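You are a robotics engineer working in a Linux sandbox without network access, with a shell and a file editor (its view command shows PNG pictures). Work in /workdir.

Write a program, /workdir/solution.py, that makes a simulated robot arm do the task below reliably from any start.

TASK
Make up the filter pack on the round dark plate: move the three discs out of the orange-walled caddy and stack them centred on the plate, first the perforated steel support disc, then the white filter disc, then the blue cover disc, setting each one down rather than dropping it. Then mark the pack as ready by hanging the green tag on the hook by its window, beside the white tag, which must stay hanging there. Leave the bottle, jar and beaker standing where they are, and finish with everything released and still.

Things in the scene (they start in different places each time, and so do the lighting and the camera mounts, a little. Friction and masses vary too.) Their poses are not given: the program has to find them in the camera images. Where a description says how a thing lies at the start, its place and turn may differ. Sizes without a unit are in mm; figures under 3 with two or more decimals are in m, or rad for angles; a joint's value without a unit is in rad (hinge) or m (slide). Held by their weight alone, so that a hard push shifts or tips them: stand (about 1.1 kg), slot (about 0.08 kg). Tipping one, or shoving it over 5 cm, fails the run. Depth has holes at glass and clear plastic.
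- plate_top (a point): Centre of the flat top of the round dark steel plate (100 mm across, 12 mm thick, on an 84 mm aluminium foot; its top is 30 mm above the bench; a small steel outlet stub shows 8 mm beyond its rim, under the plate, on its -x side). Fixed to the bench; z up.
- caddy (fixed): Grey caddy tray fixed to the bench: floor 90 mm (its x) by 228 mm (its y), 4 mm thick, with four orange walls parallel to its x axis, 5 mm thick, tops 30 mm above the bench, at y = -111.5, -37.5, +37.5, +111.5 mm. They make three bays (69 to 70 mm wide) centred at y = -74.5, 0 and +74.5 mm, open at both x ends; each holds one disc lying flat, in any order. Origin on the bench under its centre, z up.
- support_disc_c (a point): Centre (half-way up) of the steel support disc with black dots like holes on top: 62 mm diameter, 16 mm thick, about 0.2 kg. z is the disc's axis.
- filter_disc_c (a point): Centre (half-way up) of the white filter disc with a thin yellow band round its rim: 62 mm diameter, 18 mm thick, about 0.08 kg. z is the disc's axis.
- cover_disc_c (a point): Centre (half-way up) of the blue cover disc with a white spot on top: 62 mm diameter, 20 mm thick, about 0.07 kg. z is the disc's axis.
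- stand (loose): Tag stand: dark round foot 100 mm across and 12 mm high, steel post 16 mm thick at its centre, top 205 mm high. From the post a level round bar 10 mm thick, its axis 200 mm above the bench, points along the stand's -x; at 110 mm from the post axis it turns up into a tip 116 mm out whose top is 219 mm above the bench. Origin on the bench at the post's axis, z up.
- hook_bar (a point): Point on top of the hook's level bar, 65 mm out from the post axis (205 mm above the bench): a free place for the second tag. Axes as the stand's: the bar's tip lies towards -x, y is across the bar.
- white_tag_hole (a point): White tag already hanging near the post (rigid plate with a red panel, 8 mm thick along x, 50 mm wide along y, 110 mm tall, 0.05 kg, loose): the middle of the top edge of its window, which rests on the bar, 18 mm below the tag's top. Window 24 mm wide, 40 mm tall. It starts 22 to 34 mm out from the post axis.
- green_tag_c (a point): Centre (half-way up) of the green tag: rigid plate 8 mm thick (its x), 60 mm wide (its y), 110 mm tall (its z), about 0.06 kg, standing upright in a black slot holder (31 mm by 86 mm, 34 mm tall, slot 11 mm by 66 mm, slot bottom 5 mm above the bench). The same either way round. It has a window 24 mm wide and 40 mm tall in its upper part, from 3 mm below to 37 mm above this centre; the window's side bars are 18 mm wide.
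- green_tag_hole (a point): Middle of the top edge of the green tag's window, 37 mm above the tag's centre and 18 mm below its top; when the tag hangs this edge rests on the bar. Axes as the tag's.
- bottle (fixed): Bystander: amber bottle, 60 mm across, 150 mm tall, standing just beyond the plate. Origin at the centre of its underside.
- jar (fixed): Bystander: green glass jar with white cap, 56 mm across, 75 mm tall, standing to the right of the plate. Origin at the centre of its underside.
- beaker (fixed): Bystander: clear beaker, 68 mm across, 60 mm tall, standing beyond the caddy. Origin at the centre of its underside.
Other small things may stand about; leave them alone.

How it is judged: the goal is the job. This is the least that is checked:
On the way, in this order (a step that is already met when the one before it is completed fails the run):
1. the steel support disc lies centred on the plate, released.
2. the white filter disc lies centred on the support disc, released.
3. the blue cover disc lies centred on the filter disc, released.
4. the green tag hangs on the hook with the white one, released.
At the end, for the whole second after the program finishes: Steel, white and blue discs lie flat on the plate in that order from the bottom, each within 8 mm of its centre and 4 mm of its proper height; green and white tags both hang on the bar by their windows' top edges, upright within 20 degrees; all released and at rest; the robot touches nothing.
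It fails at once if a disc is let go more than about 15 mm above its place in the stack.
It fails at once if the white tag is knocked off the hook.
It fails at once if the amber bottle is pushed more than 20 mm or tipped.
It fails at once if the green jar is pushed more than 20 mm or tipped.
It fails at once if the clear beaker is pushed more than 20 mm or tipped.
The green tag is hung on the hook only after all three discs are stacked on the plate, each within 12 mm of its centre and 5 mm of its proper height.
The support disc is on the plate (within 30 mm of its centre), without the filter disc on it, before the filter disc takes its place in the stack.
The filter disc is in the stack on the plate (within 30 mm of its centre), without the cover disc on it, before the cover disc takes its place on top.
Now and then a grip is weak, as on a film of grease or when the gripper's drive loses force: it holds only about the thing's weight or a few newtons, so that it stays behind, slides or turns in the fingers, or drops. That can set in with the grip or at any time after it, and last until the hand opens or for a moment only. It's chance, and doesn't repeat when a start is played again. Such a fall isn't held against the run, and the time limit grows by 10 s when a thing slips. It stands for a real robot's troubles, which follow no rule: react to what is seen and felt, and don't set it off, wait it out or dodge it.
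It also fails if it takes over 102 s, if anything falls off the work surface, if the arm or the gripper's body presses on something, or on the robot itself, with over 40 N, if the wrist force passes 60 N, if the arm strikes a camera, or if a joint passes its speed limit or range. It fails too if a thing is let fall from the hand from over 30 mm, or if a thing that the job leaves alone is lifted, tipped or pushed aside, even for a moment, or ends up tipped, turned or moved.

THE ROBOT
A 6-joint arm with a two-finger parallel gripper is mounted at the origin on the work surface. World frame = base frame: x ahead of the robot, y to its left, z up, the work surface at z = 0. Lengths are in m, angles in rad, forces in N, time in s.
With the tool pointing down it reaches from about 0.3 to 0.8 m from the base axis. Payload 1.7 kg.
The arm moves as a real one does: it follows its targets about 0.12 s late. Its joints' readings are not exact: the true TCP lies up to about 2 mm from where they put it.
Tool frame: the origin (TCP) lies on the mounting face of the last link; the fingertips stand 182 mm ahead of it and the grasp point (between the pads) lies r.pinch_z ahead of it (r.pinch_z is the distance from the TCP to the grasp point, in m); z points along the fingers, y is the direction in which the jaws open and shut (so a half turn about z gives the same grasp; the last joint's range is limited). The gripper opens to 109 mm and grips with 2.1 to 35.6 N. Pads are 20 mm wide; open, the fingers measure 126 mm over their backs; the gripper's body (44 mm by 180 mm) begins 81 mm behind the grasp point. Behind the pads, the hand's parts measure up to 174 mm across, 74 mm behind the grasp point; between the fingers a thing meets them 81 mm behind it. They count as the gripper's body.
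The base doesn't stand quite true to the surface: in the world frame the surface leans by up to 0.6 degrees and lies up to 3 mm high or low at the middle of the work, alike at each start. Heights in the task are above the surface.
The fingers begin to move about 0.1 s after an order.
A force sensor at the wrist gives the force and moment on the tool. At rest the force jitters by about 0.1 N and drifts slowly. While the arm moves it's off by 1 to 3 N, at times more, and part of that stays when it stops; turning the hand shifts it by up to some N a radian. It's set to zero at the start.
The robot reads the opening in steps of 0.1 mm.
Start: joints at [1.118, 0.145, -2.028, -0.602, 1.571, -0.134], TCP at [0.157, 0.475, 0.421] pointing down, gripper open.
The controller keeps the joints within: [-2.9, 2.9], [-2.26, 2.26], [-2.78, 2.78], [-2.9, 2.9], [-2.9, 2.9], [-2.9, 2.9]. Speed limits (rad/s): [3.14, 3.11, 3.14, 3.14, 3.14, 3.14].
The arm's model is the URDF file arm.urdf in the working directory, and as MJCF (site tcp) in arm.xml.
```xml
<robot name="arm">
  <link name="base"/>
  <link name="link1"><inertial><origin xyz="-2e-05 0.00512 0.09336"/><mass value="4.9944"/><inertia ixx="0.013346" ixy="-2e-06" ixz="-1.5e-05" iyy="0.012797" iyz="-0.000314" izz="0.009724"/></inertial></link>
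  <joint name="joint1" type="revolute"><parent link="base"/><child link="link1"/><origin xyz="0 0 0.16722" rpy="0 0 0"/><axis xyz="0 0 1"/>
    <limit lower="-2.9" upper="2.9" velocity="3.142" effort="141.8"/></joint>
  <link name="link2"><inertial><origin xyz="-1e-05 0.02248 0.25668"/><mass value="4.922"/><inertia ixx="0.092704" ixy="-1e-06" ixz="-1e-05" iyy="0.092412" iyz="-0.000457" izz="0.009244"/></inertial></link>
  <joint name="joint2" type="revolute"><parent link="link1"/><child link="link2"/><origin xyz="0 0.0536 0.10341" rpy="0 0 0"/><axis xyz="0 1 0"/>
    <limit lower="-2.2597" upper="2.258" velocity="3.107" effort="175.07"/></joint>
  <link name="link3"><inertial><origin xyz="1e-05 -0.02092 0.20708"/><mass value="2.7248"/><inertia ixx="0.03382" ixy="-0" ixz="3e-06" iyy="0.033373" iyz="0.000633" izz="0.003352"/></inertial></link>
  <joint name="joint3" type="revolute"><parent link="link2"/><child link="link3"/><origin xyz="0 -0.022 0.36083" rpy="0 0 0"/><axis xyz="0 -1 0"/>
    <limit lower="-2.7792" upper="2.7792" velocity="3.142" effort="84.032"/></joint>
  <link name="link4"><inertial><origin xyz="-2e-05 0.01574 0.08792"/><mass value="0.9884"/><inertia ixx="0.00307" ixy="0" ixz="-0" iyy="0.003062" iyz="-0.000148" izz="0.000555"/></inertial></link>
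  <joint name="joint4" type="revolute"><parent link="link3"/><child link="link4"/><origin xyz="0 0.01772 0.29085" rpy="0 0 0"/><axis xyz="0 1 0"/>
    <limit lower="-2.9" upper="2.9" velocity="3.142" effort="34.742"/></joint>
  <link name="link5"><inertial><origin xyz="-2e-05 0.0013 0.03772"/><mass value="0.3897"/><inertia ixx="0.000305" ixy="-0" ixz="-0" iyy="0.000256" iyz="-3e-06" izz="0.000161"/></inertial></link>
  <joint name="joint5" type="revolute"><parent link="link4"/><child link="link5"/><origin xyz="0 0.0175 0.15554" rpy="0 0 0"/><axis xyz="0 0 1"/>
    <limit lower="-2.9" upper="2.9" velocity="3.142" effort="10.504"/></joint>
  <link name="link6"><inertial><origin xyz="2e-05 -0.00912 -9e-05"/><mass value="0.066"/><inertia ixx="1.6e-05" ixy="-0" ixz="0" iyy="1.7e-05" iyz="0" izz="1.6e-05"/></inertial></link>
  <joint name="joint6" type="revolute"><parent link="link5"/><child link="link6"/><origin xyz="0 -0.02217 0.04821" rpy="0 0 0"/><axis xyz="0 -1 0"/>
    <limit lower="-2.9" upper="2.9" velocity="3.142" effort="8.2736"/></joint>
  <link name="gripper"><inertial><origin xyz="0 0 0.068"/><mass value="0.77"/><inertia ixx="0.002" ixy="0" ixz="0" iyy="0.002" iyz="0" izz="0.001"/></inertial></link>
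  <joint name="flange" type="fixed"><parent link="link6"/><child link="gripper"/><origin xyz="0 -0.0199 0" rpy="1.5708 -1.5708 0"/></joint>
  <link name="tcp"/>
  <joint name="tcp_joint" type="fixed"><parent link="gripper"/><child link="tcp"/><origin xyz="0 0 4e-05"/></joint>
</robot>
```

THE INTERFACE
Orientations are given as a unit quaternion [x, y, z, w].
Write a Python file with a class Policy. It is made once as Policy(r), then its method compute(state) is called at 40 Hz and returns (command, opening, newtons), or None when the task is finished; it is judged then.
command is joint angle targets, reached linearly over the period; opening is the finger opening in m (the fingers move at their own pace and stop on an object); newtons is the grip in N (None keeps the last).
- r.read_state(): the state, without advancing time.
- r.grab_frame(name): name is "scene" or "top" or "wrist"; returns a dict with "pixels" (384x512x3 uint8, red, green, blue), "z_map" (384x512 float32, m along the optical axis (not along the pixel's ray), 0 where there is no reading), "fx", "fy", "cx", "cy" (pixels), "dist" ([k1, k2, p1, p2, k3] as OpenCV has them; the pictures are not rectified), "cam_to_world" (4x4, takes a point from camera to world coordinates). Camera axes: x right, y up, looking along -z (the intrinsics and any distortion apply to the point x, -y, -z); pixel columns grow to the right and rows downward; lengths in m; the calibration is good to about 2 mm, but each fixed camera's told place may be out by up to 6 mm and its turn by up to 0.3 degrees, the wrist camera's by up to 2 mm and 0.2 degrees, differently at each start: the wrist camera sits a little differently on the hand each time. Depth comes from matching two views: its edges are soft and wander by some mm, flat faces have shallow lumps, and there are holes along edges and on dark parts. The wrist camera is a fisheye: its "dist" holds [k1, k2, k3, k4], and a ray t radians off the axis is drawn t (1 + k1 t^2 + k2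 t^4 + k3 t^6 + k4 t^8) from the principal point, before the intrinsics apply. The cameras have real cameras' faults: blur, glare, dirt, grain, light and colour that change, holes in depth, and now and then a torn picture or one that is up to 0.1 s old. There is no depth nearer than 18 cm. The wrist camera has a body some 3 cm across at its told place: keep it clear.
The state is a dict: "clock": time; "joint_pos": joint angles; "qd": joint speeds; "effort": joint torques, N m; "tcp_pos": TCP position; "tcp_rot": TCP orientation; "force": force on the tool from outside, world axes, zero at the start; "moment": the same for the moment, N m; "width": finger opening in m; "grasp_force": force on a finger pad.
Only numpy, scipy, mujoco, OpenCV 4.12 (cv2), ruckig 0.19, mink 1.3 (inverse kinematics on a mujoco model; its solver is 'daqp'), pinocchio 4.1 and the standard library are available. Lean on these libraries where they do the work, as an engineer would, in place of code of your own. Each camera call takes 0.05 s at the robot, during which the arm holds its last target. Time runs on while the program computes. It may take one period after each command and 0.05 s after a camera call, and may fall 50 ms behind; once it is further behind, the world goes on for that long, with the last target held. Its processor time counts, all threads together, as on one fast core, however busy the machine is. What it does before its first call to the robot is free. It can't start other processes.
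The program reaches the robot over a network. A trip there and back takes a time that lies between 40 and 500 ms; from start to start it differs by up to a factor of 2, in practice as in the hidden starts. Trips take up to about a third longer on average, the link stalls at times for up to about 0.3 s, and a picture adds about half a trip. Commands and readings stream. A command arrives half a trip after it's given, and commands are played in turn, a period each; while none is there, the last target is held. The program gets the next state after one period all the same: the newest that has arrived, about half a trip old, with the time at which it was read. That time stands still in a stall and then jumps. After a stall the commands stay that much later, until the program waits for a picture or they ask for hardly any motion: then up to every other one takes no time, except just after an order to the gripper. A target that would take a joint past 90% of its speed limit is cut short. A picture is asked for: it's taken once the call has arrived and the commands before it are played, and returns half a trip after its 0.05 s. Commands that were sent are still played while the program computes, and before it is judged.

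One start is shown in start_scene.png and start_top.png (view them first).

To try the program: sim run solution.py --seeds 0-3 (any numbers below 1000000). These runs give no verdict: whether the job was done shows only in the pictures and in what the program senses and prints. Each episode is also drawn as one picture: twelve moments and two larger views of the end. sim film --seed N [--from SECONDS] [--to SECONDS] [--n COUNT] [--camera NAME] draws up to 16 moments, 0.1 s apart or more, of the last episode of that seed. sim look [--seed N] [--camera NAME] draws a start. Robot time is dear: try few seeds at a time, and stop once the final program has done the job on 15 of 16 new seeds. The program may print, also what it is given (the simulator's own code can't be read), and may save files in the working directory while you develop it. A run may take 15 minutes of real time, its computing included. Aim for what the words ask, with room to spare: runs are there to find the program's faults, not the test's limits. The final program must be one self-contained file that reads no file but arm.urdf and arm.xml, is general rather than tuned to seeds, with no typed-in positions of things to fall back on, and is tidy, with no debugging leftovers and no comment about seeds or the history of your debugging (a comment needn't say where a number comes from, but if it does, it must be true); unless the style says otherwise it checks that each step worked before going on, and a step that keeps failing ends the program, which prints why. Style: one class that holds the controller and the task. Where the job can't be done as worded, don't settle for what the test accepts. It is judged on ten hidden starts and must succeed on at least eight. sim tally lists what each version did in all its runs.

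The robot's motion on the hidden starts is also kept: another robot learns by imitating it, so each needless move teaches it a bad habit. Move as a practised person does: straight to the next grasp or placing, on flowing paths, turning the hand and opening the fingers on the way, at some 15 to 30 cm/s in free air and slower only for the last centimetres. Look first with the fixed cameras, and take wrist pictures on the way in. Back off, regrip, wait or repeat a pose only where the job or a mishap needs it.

View /workdir/start_scene.png

View /workdir/start_top.png

```bash
cd /workdir; ls -la; cat arm.xml; sim --help; sim run --help; sim film --help; sim look --help; nproc; python -V
```

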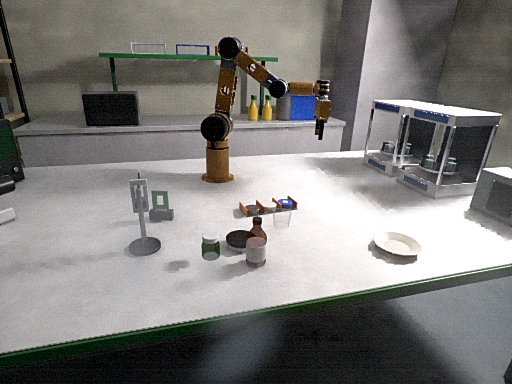

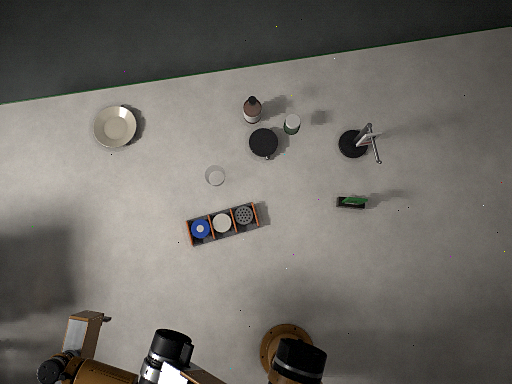

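```text
total 664
drwxr-xr-x  3 agent agent   4096 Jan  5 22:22 .
drwxr-xr-x 23 root  root    4096 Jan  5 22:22 ..
-rw-r--r--  1 agent agent   3044 Jan  1  1970 arm.urdf
-rw-r--r--  1 agent agent   2081 Jan  1  1970 arm.xml
drwxr-xr-x  2 agent agent   4096 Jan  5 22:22 pics
-rw-r--r--  1 agent agent 348616 Jan  1  1970 start_scene.png
-rw-r--r--  1 agent agent 304081 Jan  1  1970 start_top.png
<mujoco model="arm">
  <compiler angle="radian" eulerseq="XYZ"/>
  <worldbody>
    <body name="link1" pos="0 0 0.16722" euler="0 0 0">
      <joint name="joint1" axis="0 0 1" range="-2.9 2.9" armature="4.03"/>
      <inertial pos="-2e-05 0.00512 0.09336" mass="4.9944" fullinertia="0.013346 0.012797 0.009724 -2e-06 -1.5e-05 -0.000314"/>
      <body name="link2" pos="0 0.0536 0.10341" euler="0 0 0">
        <joint name="joint2" axis="0 1 0" range="-2.2597 2.258" armature="6.58"/>
        <inertial pos="-1e-05 0.02248 0.25668" mass="4.922" fullinertia="0.092704 0.092412 0.009244 -1e-06 -1e-05 -0.000457"/>
        <body name="link3" pos="0 -0.022 0.36083" euler="0 0 0">
          <joint name="joint3" axis="0 -1 0" range="-2.7792 2.7792" armature="1.37"/>
          <inertial pos="1e-05 -0.02092 0.20708" mass="2.7248" fullinertia="0.03382 0.033373 0.003352 -0 3e-06 0.000633"/>
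          <body name="link4" pos="0 0.01772 0.29085" euler="0 0 0">
            <joint name="joint4" axis="0 1 0" range="-2.9 2.9" armature="0.226"/>
            <inertial pos="-2e-05 0.01574 0.08792" mass="0.9884" fullinertia="0.00307 0.003062 0.000555 0 -0 -0.000148"/>
            <body name="link5" pos="0 0.0175 0.15554" euler="0 0 0">
              <joint name="joint5" axis="0 0 1" range="-2.9 2.9" armature="0.0662"/>
              <inertial pos="-2e-05 0.0013 0.03772" mass="0.3897" fullinertia="0.000305 0.000256 0.000161 -0 -0 -3e-06"/>
              <body name="link6" pos="0 -0.02217 0.04821" euler="0 0 0">
                <joint name="joint6" axis="0 -1 0" range="-2.9 2.9" armature="0.0197"/>
                <inertial pos="2e-05 -0.00912 -9e-05" mass="0.066" fullinertia="1.6e-05 1.7e-05 1.6e-05 -0 0 0"/>
                <body name="gripper" pos="0 -0.0199 0" euler="1.5708 -1.5708 0">
                  <inertial pos="0 0 0.068" mass="0.77" diaginertia="0.002 0.002 0.001"/>
                  <site name="tcp" pos="0 0 4e-05"/>
                </body>
              </body>
            </body>
          </body>
        </body>
      </body>
    </body>
  </worldbody>
</mujoco>usage: sim [-h] {run,look,film,tally} ...

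positional arguments:
  {run,look,film,tally}

options:
  -h, --help            show this help message and exit
usage: sim run [-h] [--seeds SEEDS] [--film] program

positional arguments:
  program

options:
  -h, --help     show this help message and exit
  --seeds SEEDS
  --film
usage: sim film [-h] [--seed SEED] [--from START] [--to STOP] [--n N]
                [--camera CAMERA]

options:
  -h, --help       show this help message and exit
  --seed SEED
  --from START
  --to STOP
  --n N
  --camera CAMERA
usage: sim look [-h] [--seed SEED] [--camera CAMERA]

options:
  -h, --help       show this help message and exit
  --seed SEED
  --camera CAMERA
4
Python 3.13.15
```

```bash
cd /workdir; mkdir -p data; cat > probe.py <<'E'
import numpy as np, pickle, time, os
class Policy:
    def __init__(s,r):
        s.r=r
        print([a for a in dir(r) if not a.startswith('_')], r.pinch_z)
        st=r.read_state(); print(st)
        fr={}
        for n in ("top","scene","wrist"):
            fr[n]=r.grab_frame(n); print(n,r.read_state()['clock'],{k:v for k,v in fr[n].items() if k not in('pixels','z_map')})
        fr['state']=st
        pickle.dump(fr,open('data/p_%d.pkl'%time.time_ns(),'wb'))
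    def compute(s,st): return None
E
time sim run probe.py --seeds 0-1; ls data pics; sim look --seed 2 --camera wrist; sim tally
```

```text
seed 0: ran (1.92 s)
  peaks (forces smoothed over 0.04 s; joint_speed as a share of its limit): {'wrist_N': 0.07, 'joint_speed': 0.0}
  printed:
    ['MotionError', 'grab_frame', 'pinch_z', 'read_state'] 0.1708
    {'clock': 0.0, 'joint_pos': array([ 1.11797327,  0.1455859 , -2.02906116, -0.60191792,  1.57080393,
           -0.13407485]), 'qd': array([ 6.42129682e-04, -3.44282942e-04, -1.52255061e-03, -7.11196485e-04,
           -1.15197496e-03, -3.61658806e-05]), 'effort': array([-3.00849637e-02, -2.42777187e+01,  1.29514681e+01, -3.20996162e+00,
           -1.33912484e-02,  1.69144574e-02]), 'tcp_pos': array([0.15666733, 0.47473203, 0.41998967]), 'tcp_rot': array([ 8.10363141e-01,  5.85927168e-01, -8.53601634e-04,  4.53127326e-04]), 'force': array([0., 0., 0.]), 'moment': array([-2.78852545e-05, -3.92354440e-04,  2.37339281e-04]), 'grasp_force': 0.0, 'width': 0.10873200000000001}
    top 0.15 {'fx': 391.672, 'fy': 391.672, 'cx': 253.02800000000002, 'cy': 173.652, 'dist': array([0., 0., 0., 0., 0.]), 'cam_to_world': array([[-0.02340516,  0.97360112, -0.22705299,  0.29432381],
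           [-0.99968986, -0.02472558, -0.00297267,  0.01300731],
           [-0.00850821,  0.226913  ,  0.97387787,  1.28110185],
           [ 0.        ,  0.        ,  0.        ,  1.        ]])}
    scene 0.3583 {'fx': 314.92800000000005, 'fy': 314.112, 'cx': 248.756, 'cy': 193.3, 'dist': array([-0.05142,  0.05377, -0.00019,  0.00067, -0.01749]), 'cam_to_world': array([[ 0.27587974, -0.364945  ,  0.88921624,  1.53436984],
           [ 0.96113156,  0.09435079, -0.25946881, -0.25556053],
           [ 0.01079359,  0.92623597,  0.37678963,  0.55314201],
           [ 0.        ,  0.        ,  0.        ,  1.        ]])}
    wrist 0.5667 {'fx': 122.0, 'fy': 121.75999999999999, 'cx': 256.3, 'cy': 189.62, 'dist': array([ 0.1013, -0.0175,  0.    ,  0.    ]), 'cam_to_world': array([[ 9.49323104e-01,  3.01555639e-01,  8.85993245e-02,
             1.85543124e-01],
           [-3.14301458e-01,  9.10385857e-01,  2.69095123e-01,
             5.49585846e-01],
           [ 4.87579777e-04, -2.83305114e-01,  9.59029705e-01,
             3.99966611e-01],
           [ 0.00000000e+00,  0.00000000e+00,  0.00000000e+00,
             1.00000000e+00]])}
seed 1: ran (1.97 s)
  peaks (forces smoothed over 0.04 s; joint_speed as a share of its limit): {'wrist_N': 0.07, 'joint_speed': 0.0}
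  printed:
    ['MotionError', 'grab_frame', 'pinch_z', 'read_state'] 0.1708
    {'clock': 0.0, 'joint_pos': array([ 1.11800805,  0.14561777, -2.02910967, -0.60195254,  1.57081375,
           -0.13398286]), 'qd': array([-0.00034395,  0.00035084, -0.00131224, -0.00017707,  0.00159198,
            0.00120804]), 'effort': array([-2.09345450e-02, -2.43330512e+01,  1.29723526e+01, -3.20369515e+00,
            3.32372490e-02,  3.93304807e-02]), 'tcp_pos': array([0.15664876, 0.47473421, 0.41995944]), 'tcp_rot': array([ 8.10379887e-01,  5.85903969e-01, -8.76057801e-04,  4.59659482e-04]), 'force': array([0., 0., 0.]), 'moment': array([0.00454761, 0.00303157, 0.00171359]), 'grasp_force': 0.0, 'width': 0.10873200000000001}
    top 0.1583 {'fx': 391.672, 'fy': 391.672, 'cx': 253.02800000000002, 'cy': 173.652, 'dist': array([0., 0., 0., 0., 0.]), 'cam_to_world': array([[-0.03774754,  0.97143341, -0.23429094,  0.27687429],
           [-0.99915627, -0.0404873 , -0.00689325,  0.02344817],
           [-0.01618214,  0.23383306,  0.97214209,  1.30227354],
           [ 0.        ,  0.        ,  0.        ,  1.        ]])}
    scene 0.3833 {'fx': 314.92800000000005, 'fy': 314.112, 'cx': 248.756, 'cy': 193.3, 'dist': array([-0.05142,  0.05377, -0.00019,  0.00067, -0.01749]), 'cam_to_world': array([[ 0.30006495, -0.33749147,  0.89222225,  1.53706038],
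           [ 0.95381064,  0.09206649, -0.28595284, -0.27673453],
           [ 0.01436287,  0.93681549,  0.34952888,  0.5146273 ],
           [ 0.        ,  0.        ,  0.        ,  1.        ]])}
    wrist 0.6083 {'fx': 122.0, 'fy': 121.75999999999999, 'cx': 256.3, 'cy': 189.62, 'dist': array([ 0.1013, -0.0175,  0.    ,  0.    ]), 'cam_to_world': array([[ 9.49322667e-01,  3.01557539e-01,  8.85975394e-02,
             1.85542346e-01],
           [-3.14302776e-01,  9.10386745e-01,  2.69090579e-01,
             5.49581736e-01],
           [ 4.88267329e-04, -2.83300239e-01,  9.59031145e-01,
             3.99970440e-01],
           [ 0.00000000e+00,  0.00000000e+00,  0.00000000e+00,
             1.00000000e+00]])}
2 run
data:
p_1799187838223850910.pkl
p_1799187838518971223.pkl

pics:
picture: /workdir/pics/look_1.png
version 1, probe.py: 2 runs, on seeds 0-1; peak wrist force 0 N, highest fall 0 mm, largest shift of a thing to be left alone 0 mm
The program as it stands hasn't run.

real	0m5.614s
user	0m0.038s
sys	0m0.000s
```

```bash
cd /workdir; sim run probe.py --seeds 2-11 | grep -E "seed|wrist [0-9]" | cut -c1-40; cat > v.py <<'E'
import pickle,glob,cv2,numpy as np
F=[pickle.load(open(f,'rb')) for f in sorted(glob.glob('data/p_*'))]
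def grid(ims,n): return np.vstack([np.hstack(ims[i:i+n]) for i in range(0,len(ims),n)])
for c in('top','scene'):
    cv2.imwrite(f'pics/{c}.png',grid([f[c]['pixels'][:,:,::-1] for f in F],4))
f=F[0]
cv2.imwrite('pics/d.png',grid([f[c]['pixels'][:,:,::-1] for c in ('top','scene','wrist')]+[cv2.applyColorMap((f[c]['z_map']*1000%256).astype('u1'),2) for c in ('top','scene','wrist')],3))
E
python v.py
```

View /workdir/pics/top.png

View /workdir/pics/scene.png

View /workdir/pics/d.png

```text
seed 2: ran (2.06 s)
    wrist 0.6917 {'fx': 122.0, 'fy': 121
seed 3: ran (1.81 s)
    wrist 0.4667 {'fx': 122.0, 'fy': 121
seed 4: ran (1.8 s)
    wrist 0.4583 {'fx': 122.0, 'fy': 121
seed 5: ran (1.84 s)
    wrist 0.5 {'fx': 122.0, 'fy': 121.75
seed 6: ran (1.97 s)
    wrist 0.6167 {'fx': 122.0, 'fy': 121
seed 7: ran (2.07 s)
    wrist 0.7 {'fx': 122.0, 'fy': 121.75
seed 8: ran (1.8 s)
    wrist 0.4583 {'fx': 122.0, 'fy': 121
seed 9: ran (1.98 s)
    wrist 0.625 {'fx': 122.0, 'fy': 121.
seed 10: ran (1.92 s)
    wrist 0.575 {'fx': 122.0, 'fy': 121.
seed 11: ran (1.79 s)
    wrist 0.4583 {'fx': 122.0, 'fy': 121
```

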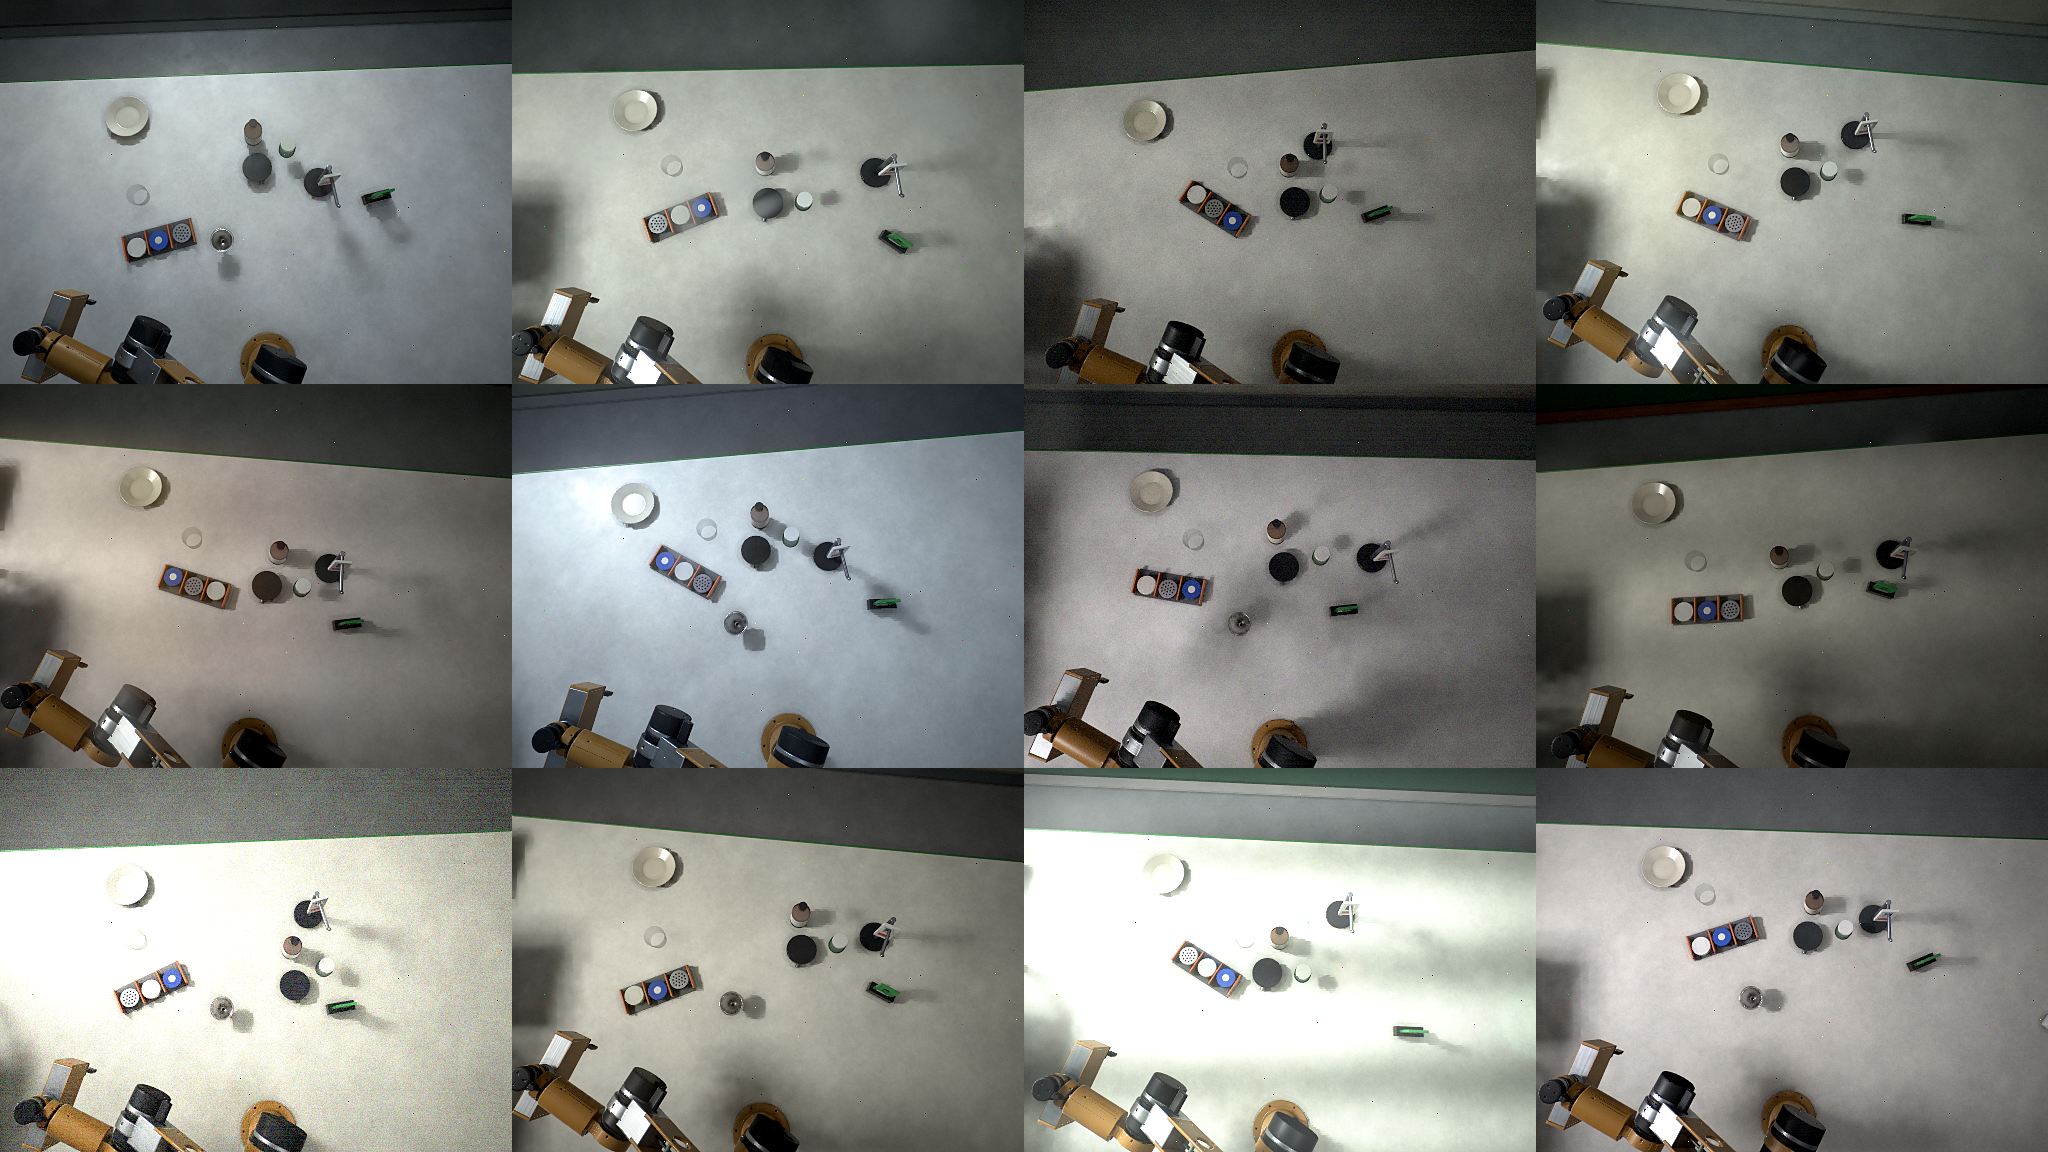

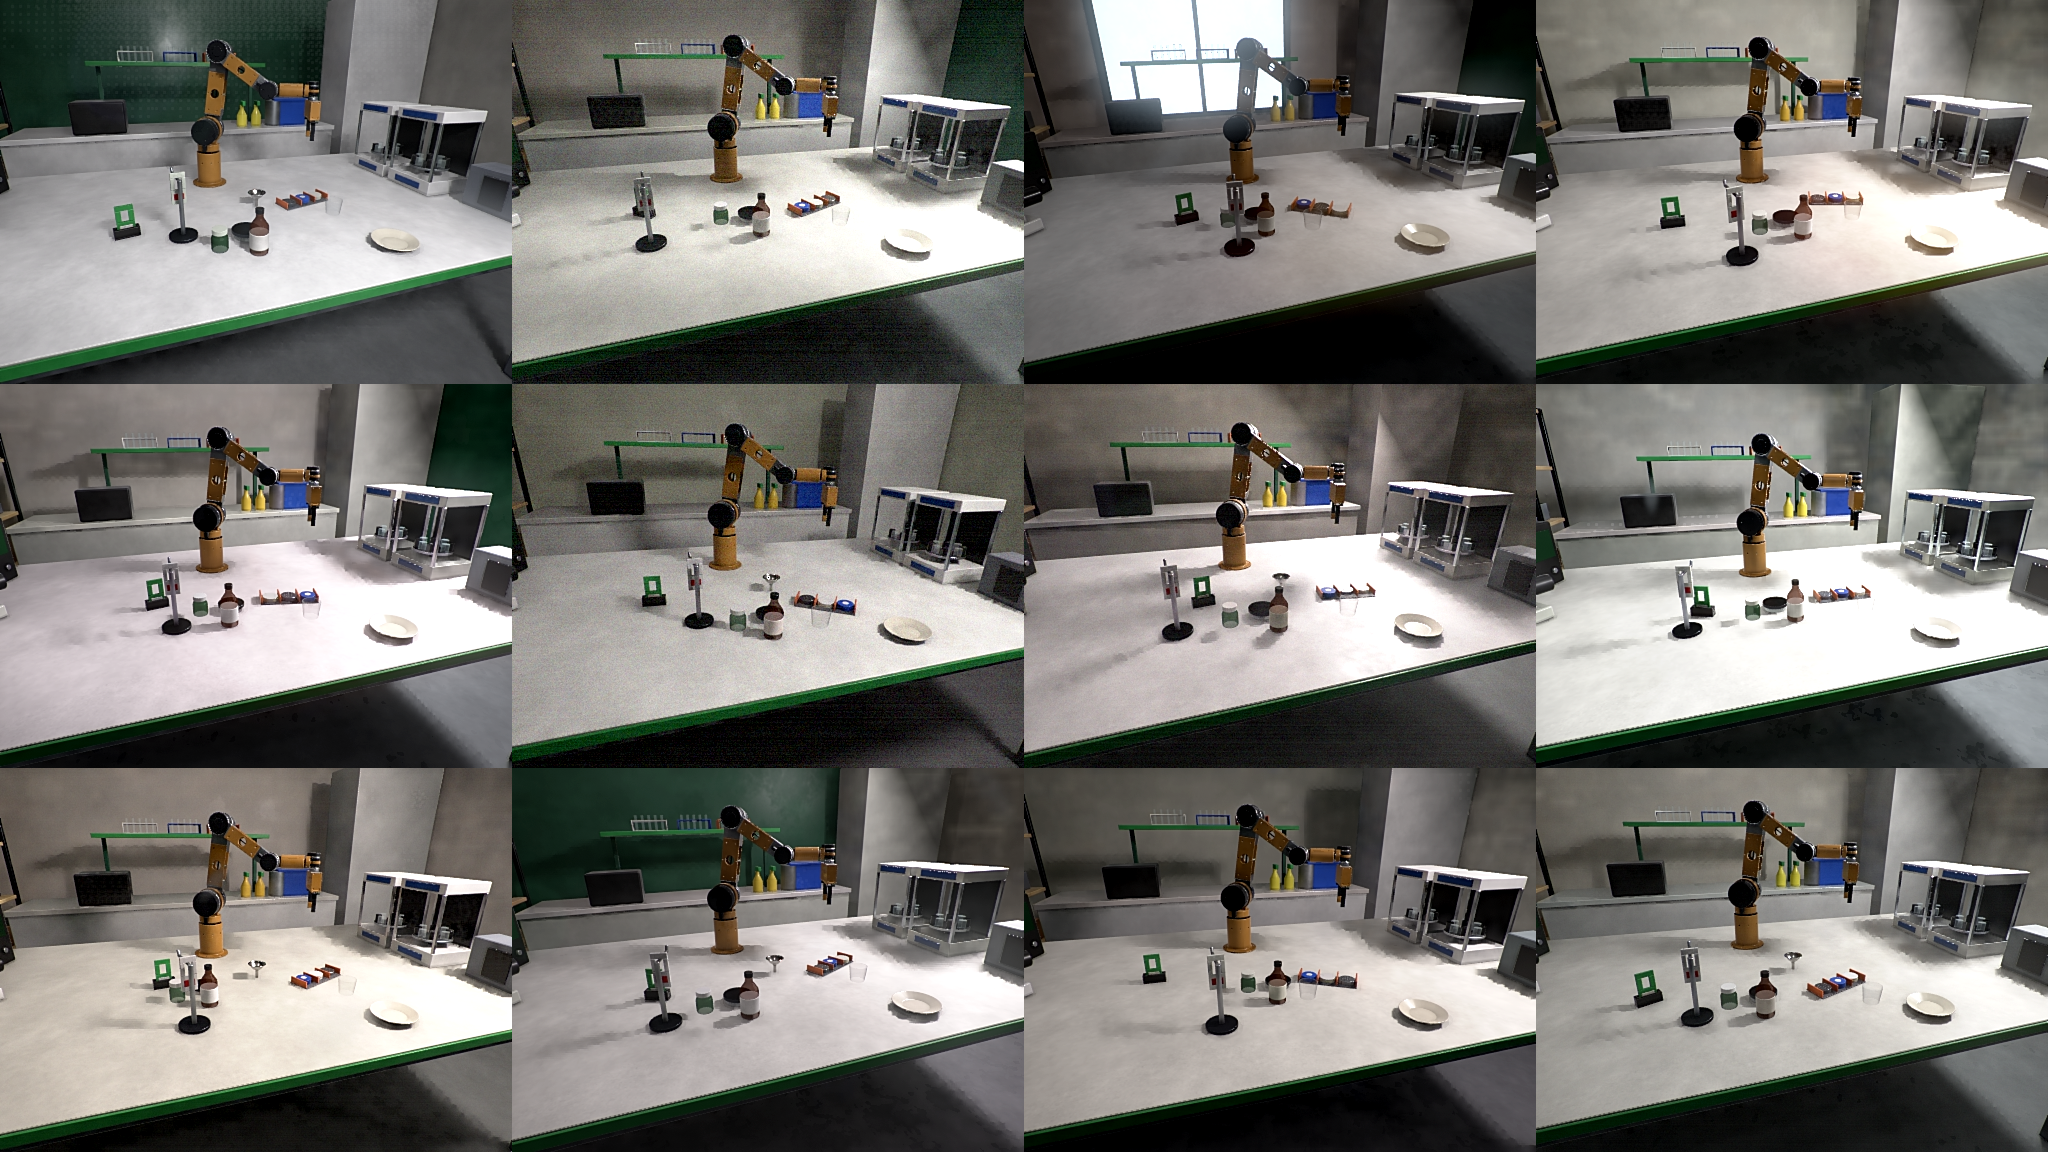

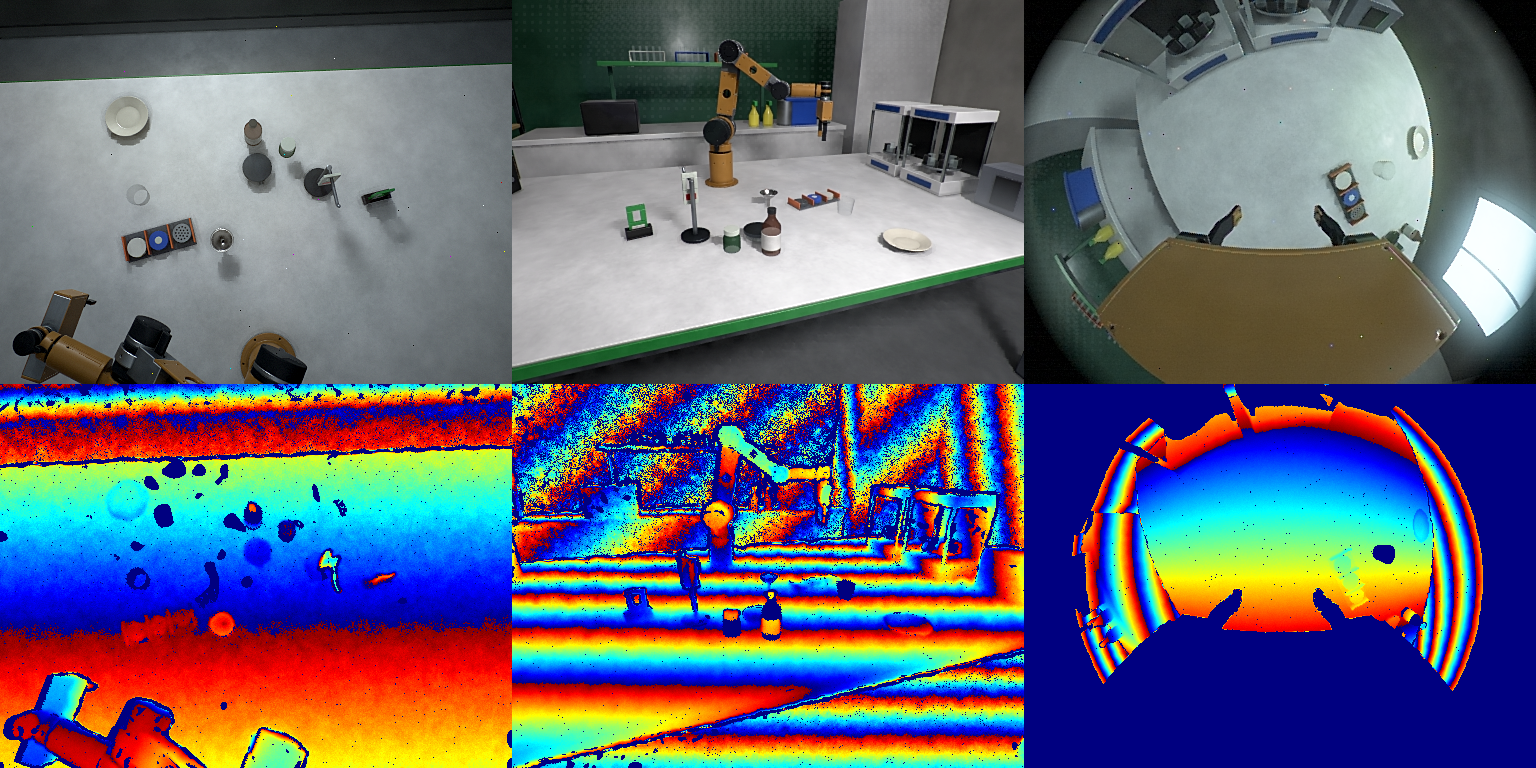

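```bash
cd /workdir; cat > u.py <<'E'
import pickle,glob,cv2,numpy as np
from scipy.spatial.transform import Rotation as Ro
np.set_printoptions(precision=4,suppress=True,linewidth=160)
def loadp(): return [pickle.load(open(f,'rb')) for f in sorted(glob.glob('data/p_*'))]
def grid(ims,n):
    ims=list(ims)
    while len(ims)%n: ims.append(np.zeros_like(ims[0]))
    return np.vstack([np.hstack(ims[i:i+n]) for i in range(0,len(ims),n)])
def cloud(f):
    K=np.array([[f['fx'],0,f['cx']],[0,f['fy'],f['cy']],[0,0,1]])
    uv=np.stack(np.meshgrid(np.arange(512.),np.arange(384.)),-1).reshape(-1,1,2)
    n=(cv2.fisheye.undistortPoints if len(f['dist'])==4 else cv2.undistortPoints)(uv,K,f['dist']).reshape(384,512,2)
    p=np.dstack([n[...,0],-n[...,1],-np.ones((384,512))])*f['z_map'][...,None]
    T=f['cam_to_world'];return p@T[:3,:3].T+T[:3,3]
def plane(P,f):
    m=(f['z_map']>0)&(abs(P[...,2])<.03)&(P[...,0]>.1)&(P[...,0]<.8)&(abs(P[...,1])<.6)
    p=P[m];A=np.c_[p[:,0]-.5,p[:,1],np.ones(len(p))];k=np.ones(len(p),bool)
    for t in(.01,.006,.005,.005):
        c=np.linalg.lstsq(A[k],p[k,2],rcond=None)[0];r=p[:,2]-A@c;k=abs(r)<t
    return c,r[k].std()
E
cat > v.py <<'E'
from u import *
F=loadp();ims=[]
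for f in F:
    print([plane(cloud(f[c]),f[c]) for c in('top','scene','wrist')])
    P=cloud(f['top']);c,_=plane(P,f['top']);h=P[...,2]-(c[0]*(P[...,0]-.5)+c[1]*P[...,1]+c[2])
    H=cv2.applyColorMap((np.sqrt(np.clip(h+.005,0,.23)/.23)*255).astype('u1'),cv2.COLORMAP_TURBO);H[f['top']['z_map']==0]=0
    ims+=[cv2.resize(x[100:280,100:420],None,fx=3,fy=3,interpolation=0) for x in(f['top']['pixels'][...,::-1],H)]
    s=f['state'];T=np.eye(4);T[:3,:3]=Ro.from_quat(s['tcp_rot']).as_matrix();T[:3,3]=s['tcp_pos']
print(np.linalg.inv(T)@f['wrist']['cam_to_world'],T)
cv2.imwrite('pics/a.png',grid([ims[2*i+j] for i in(0,2,8) for j in(0,1)],2))
cv2.imwrite('pics/b.png',grid([ims[2*i+j] for i in(1,7,10) for j in(0,1)],2))
E
python v.py
```

View /workdir/pics/a.png

View /workdir/pics/b.png

```text
[(array([-0.0042,  0.011 ,  0.0017]), np.float64(0.002531663815557452)), (array([-0.0009,  0.0084, -0.0021]), np.float64(0.002108165007806109)), (array([-0.0032,  0.0084, -0.0005]), np.float64(0.0010034390741902924))]
[(array([-0.0028,  0.0078,  0.0105]), np.float64(0.0025017377830498858)), (array([-0.0052,  0.0099,  0.0093]), np.float64(0.0021671163347410415)), (array([-0.0051,  0.0094,  0.0003]), np.float64(0.0009662540129983402))]
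[(array([0.0006, 0.0065, 0.0015]), np.float64(0.002548657962388193)), (array([-0.0015,  0.0112,  0.0004]), np.float64(0.00220170346648014)), (array([-0.0006,  0.0083,  0.0032]), np.float64(0.0009595991885088466))]
[(array([-0.003 ,  0.0031,  0.0085]), np.float64(0.0025231141359658093)), (array([-0.0016,  0.0045, -0.0037]), np.float64(0.0021202615889408666)), (array([-0.0042,  0.008 , -0.0003]), np.float64(0.0009936805213929497))]
[(array([-0.0037,  0.0065, -0.0052]), np.float64(0.002541219134627552)), (array([-0.0054,  0.0076,  0.0062]), np.float64(0.002160166152485593)), (array([-0.0033,  0.008 , -0.001 ]), np.float64(0.0009532806102100065))]
[(array([-0.0021,  0.0068,  0.0033]), np.float64(0.002534856941841263)), (array([-0.0038,  0.0046,  0.0033]), np.float64(0.002066586154506975)), (array([-0.0017,  0.0088,  0.0011]), np.float64(0.0009619066920934832))]
[(array([-0.0013,  0.0023,  0.0025]), np.float64(0.0025346498282947266)), (array([0.0001, 0.0068, 0.0018]), np.float64(0.0021243515324161004)), (array([-0.0035,  0.0083,  0.0026]), np.float64(0.00100404890543025))]
[(array([-0.0013,  0.0067,  0.0067]), np.float64(0.0025235814290423975)), (array([-0.0001,  0.003 , -0.0021]), np.float64(0.002109671436631191)), (array([-0.001 ,  0.0078,  0.0019]), np.float64(0.0009629593936826321))]
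[(array([-0.0015,  0.0057,  0.0007]), np.float64(0.002530639316066846)), (array([0.0001, 0.0107, 0.0013]), np.float64(0.0021551295285857563)), (array([-0.0012,  0.0107,  0.0019]), np.float64(0.0009806703613046339))]
[(array([0.0012, 0.0058, 0.0008]), np.float64(0.0025154264226078175)), (array([-0.0069,  0.0076,  0.0066]), np.float64(0.002062098373412182)), (array([-0.0027,  0.0071,  0.003 ]), np.float64(0.001010640940534179))]
[(array([-0.0064,  0.0056,  0.0046]), np.float64(0.002548009360122954)), (array([-0.0052,  0.0055,  0.0009]), np.float64(0.002147780484226079)), (array([0.0004, 0.0074, 0.0009]), np.float64(0.0010032598889996689))]
[(array([-0.003 ,  0.01  , -0.0024]), np.float64(0.002539248898016483)), (array([-0.0003,  0.009 ,  0.0001]), np.float64(0.0021476393965050825)), (array([-0.0037,  0.0091, -0.0018]), np.float64(0.0009255839432691112))]
[[-0.001   0.9596  0.2813  0.0802]
 [ 1.      0.0011 -0.0005  0.004 ]
 [-0.0008  0.2813 -0.9596  0.0198]
 [ 0.      0.      0.      1.    ]] [[ 0.3134  0.9496 -0.0009  0.1566]
 [ 0.9496 -0.3134 -0.0018  0.4747]
 [-0.002  -0.0003 -1.      0.4199]
 [ 0.      0.      0.      1.    ]]
```

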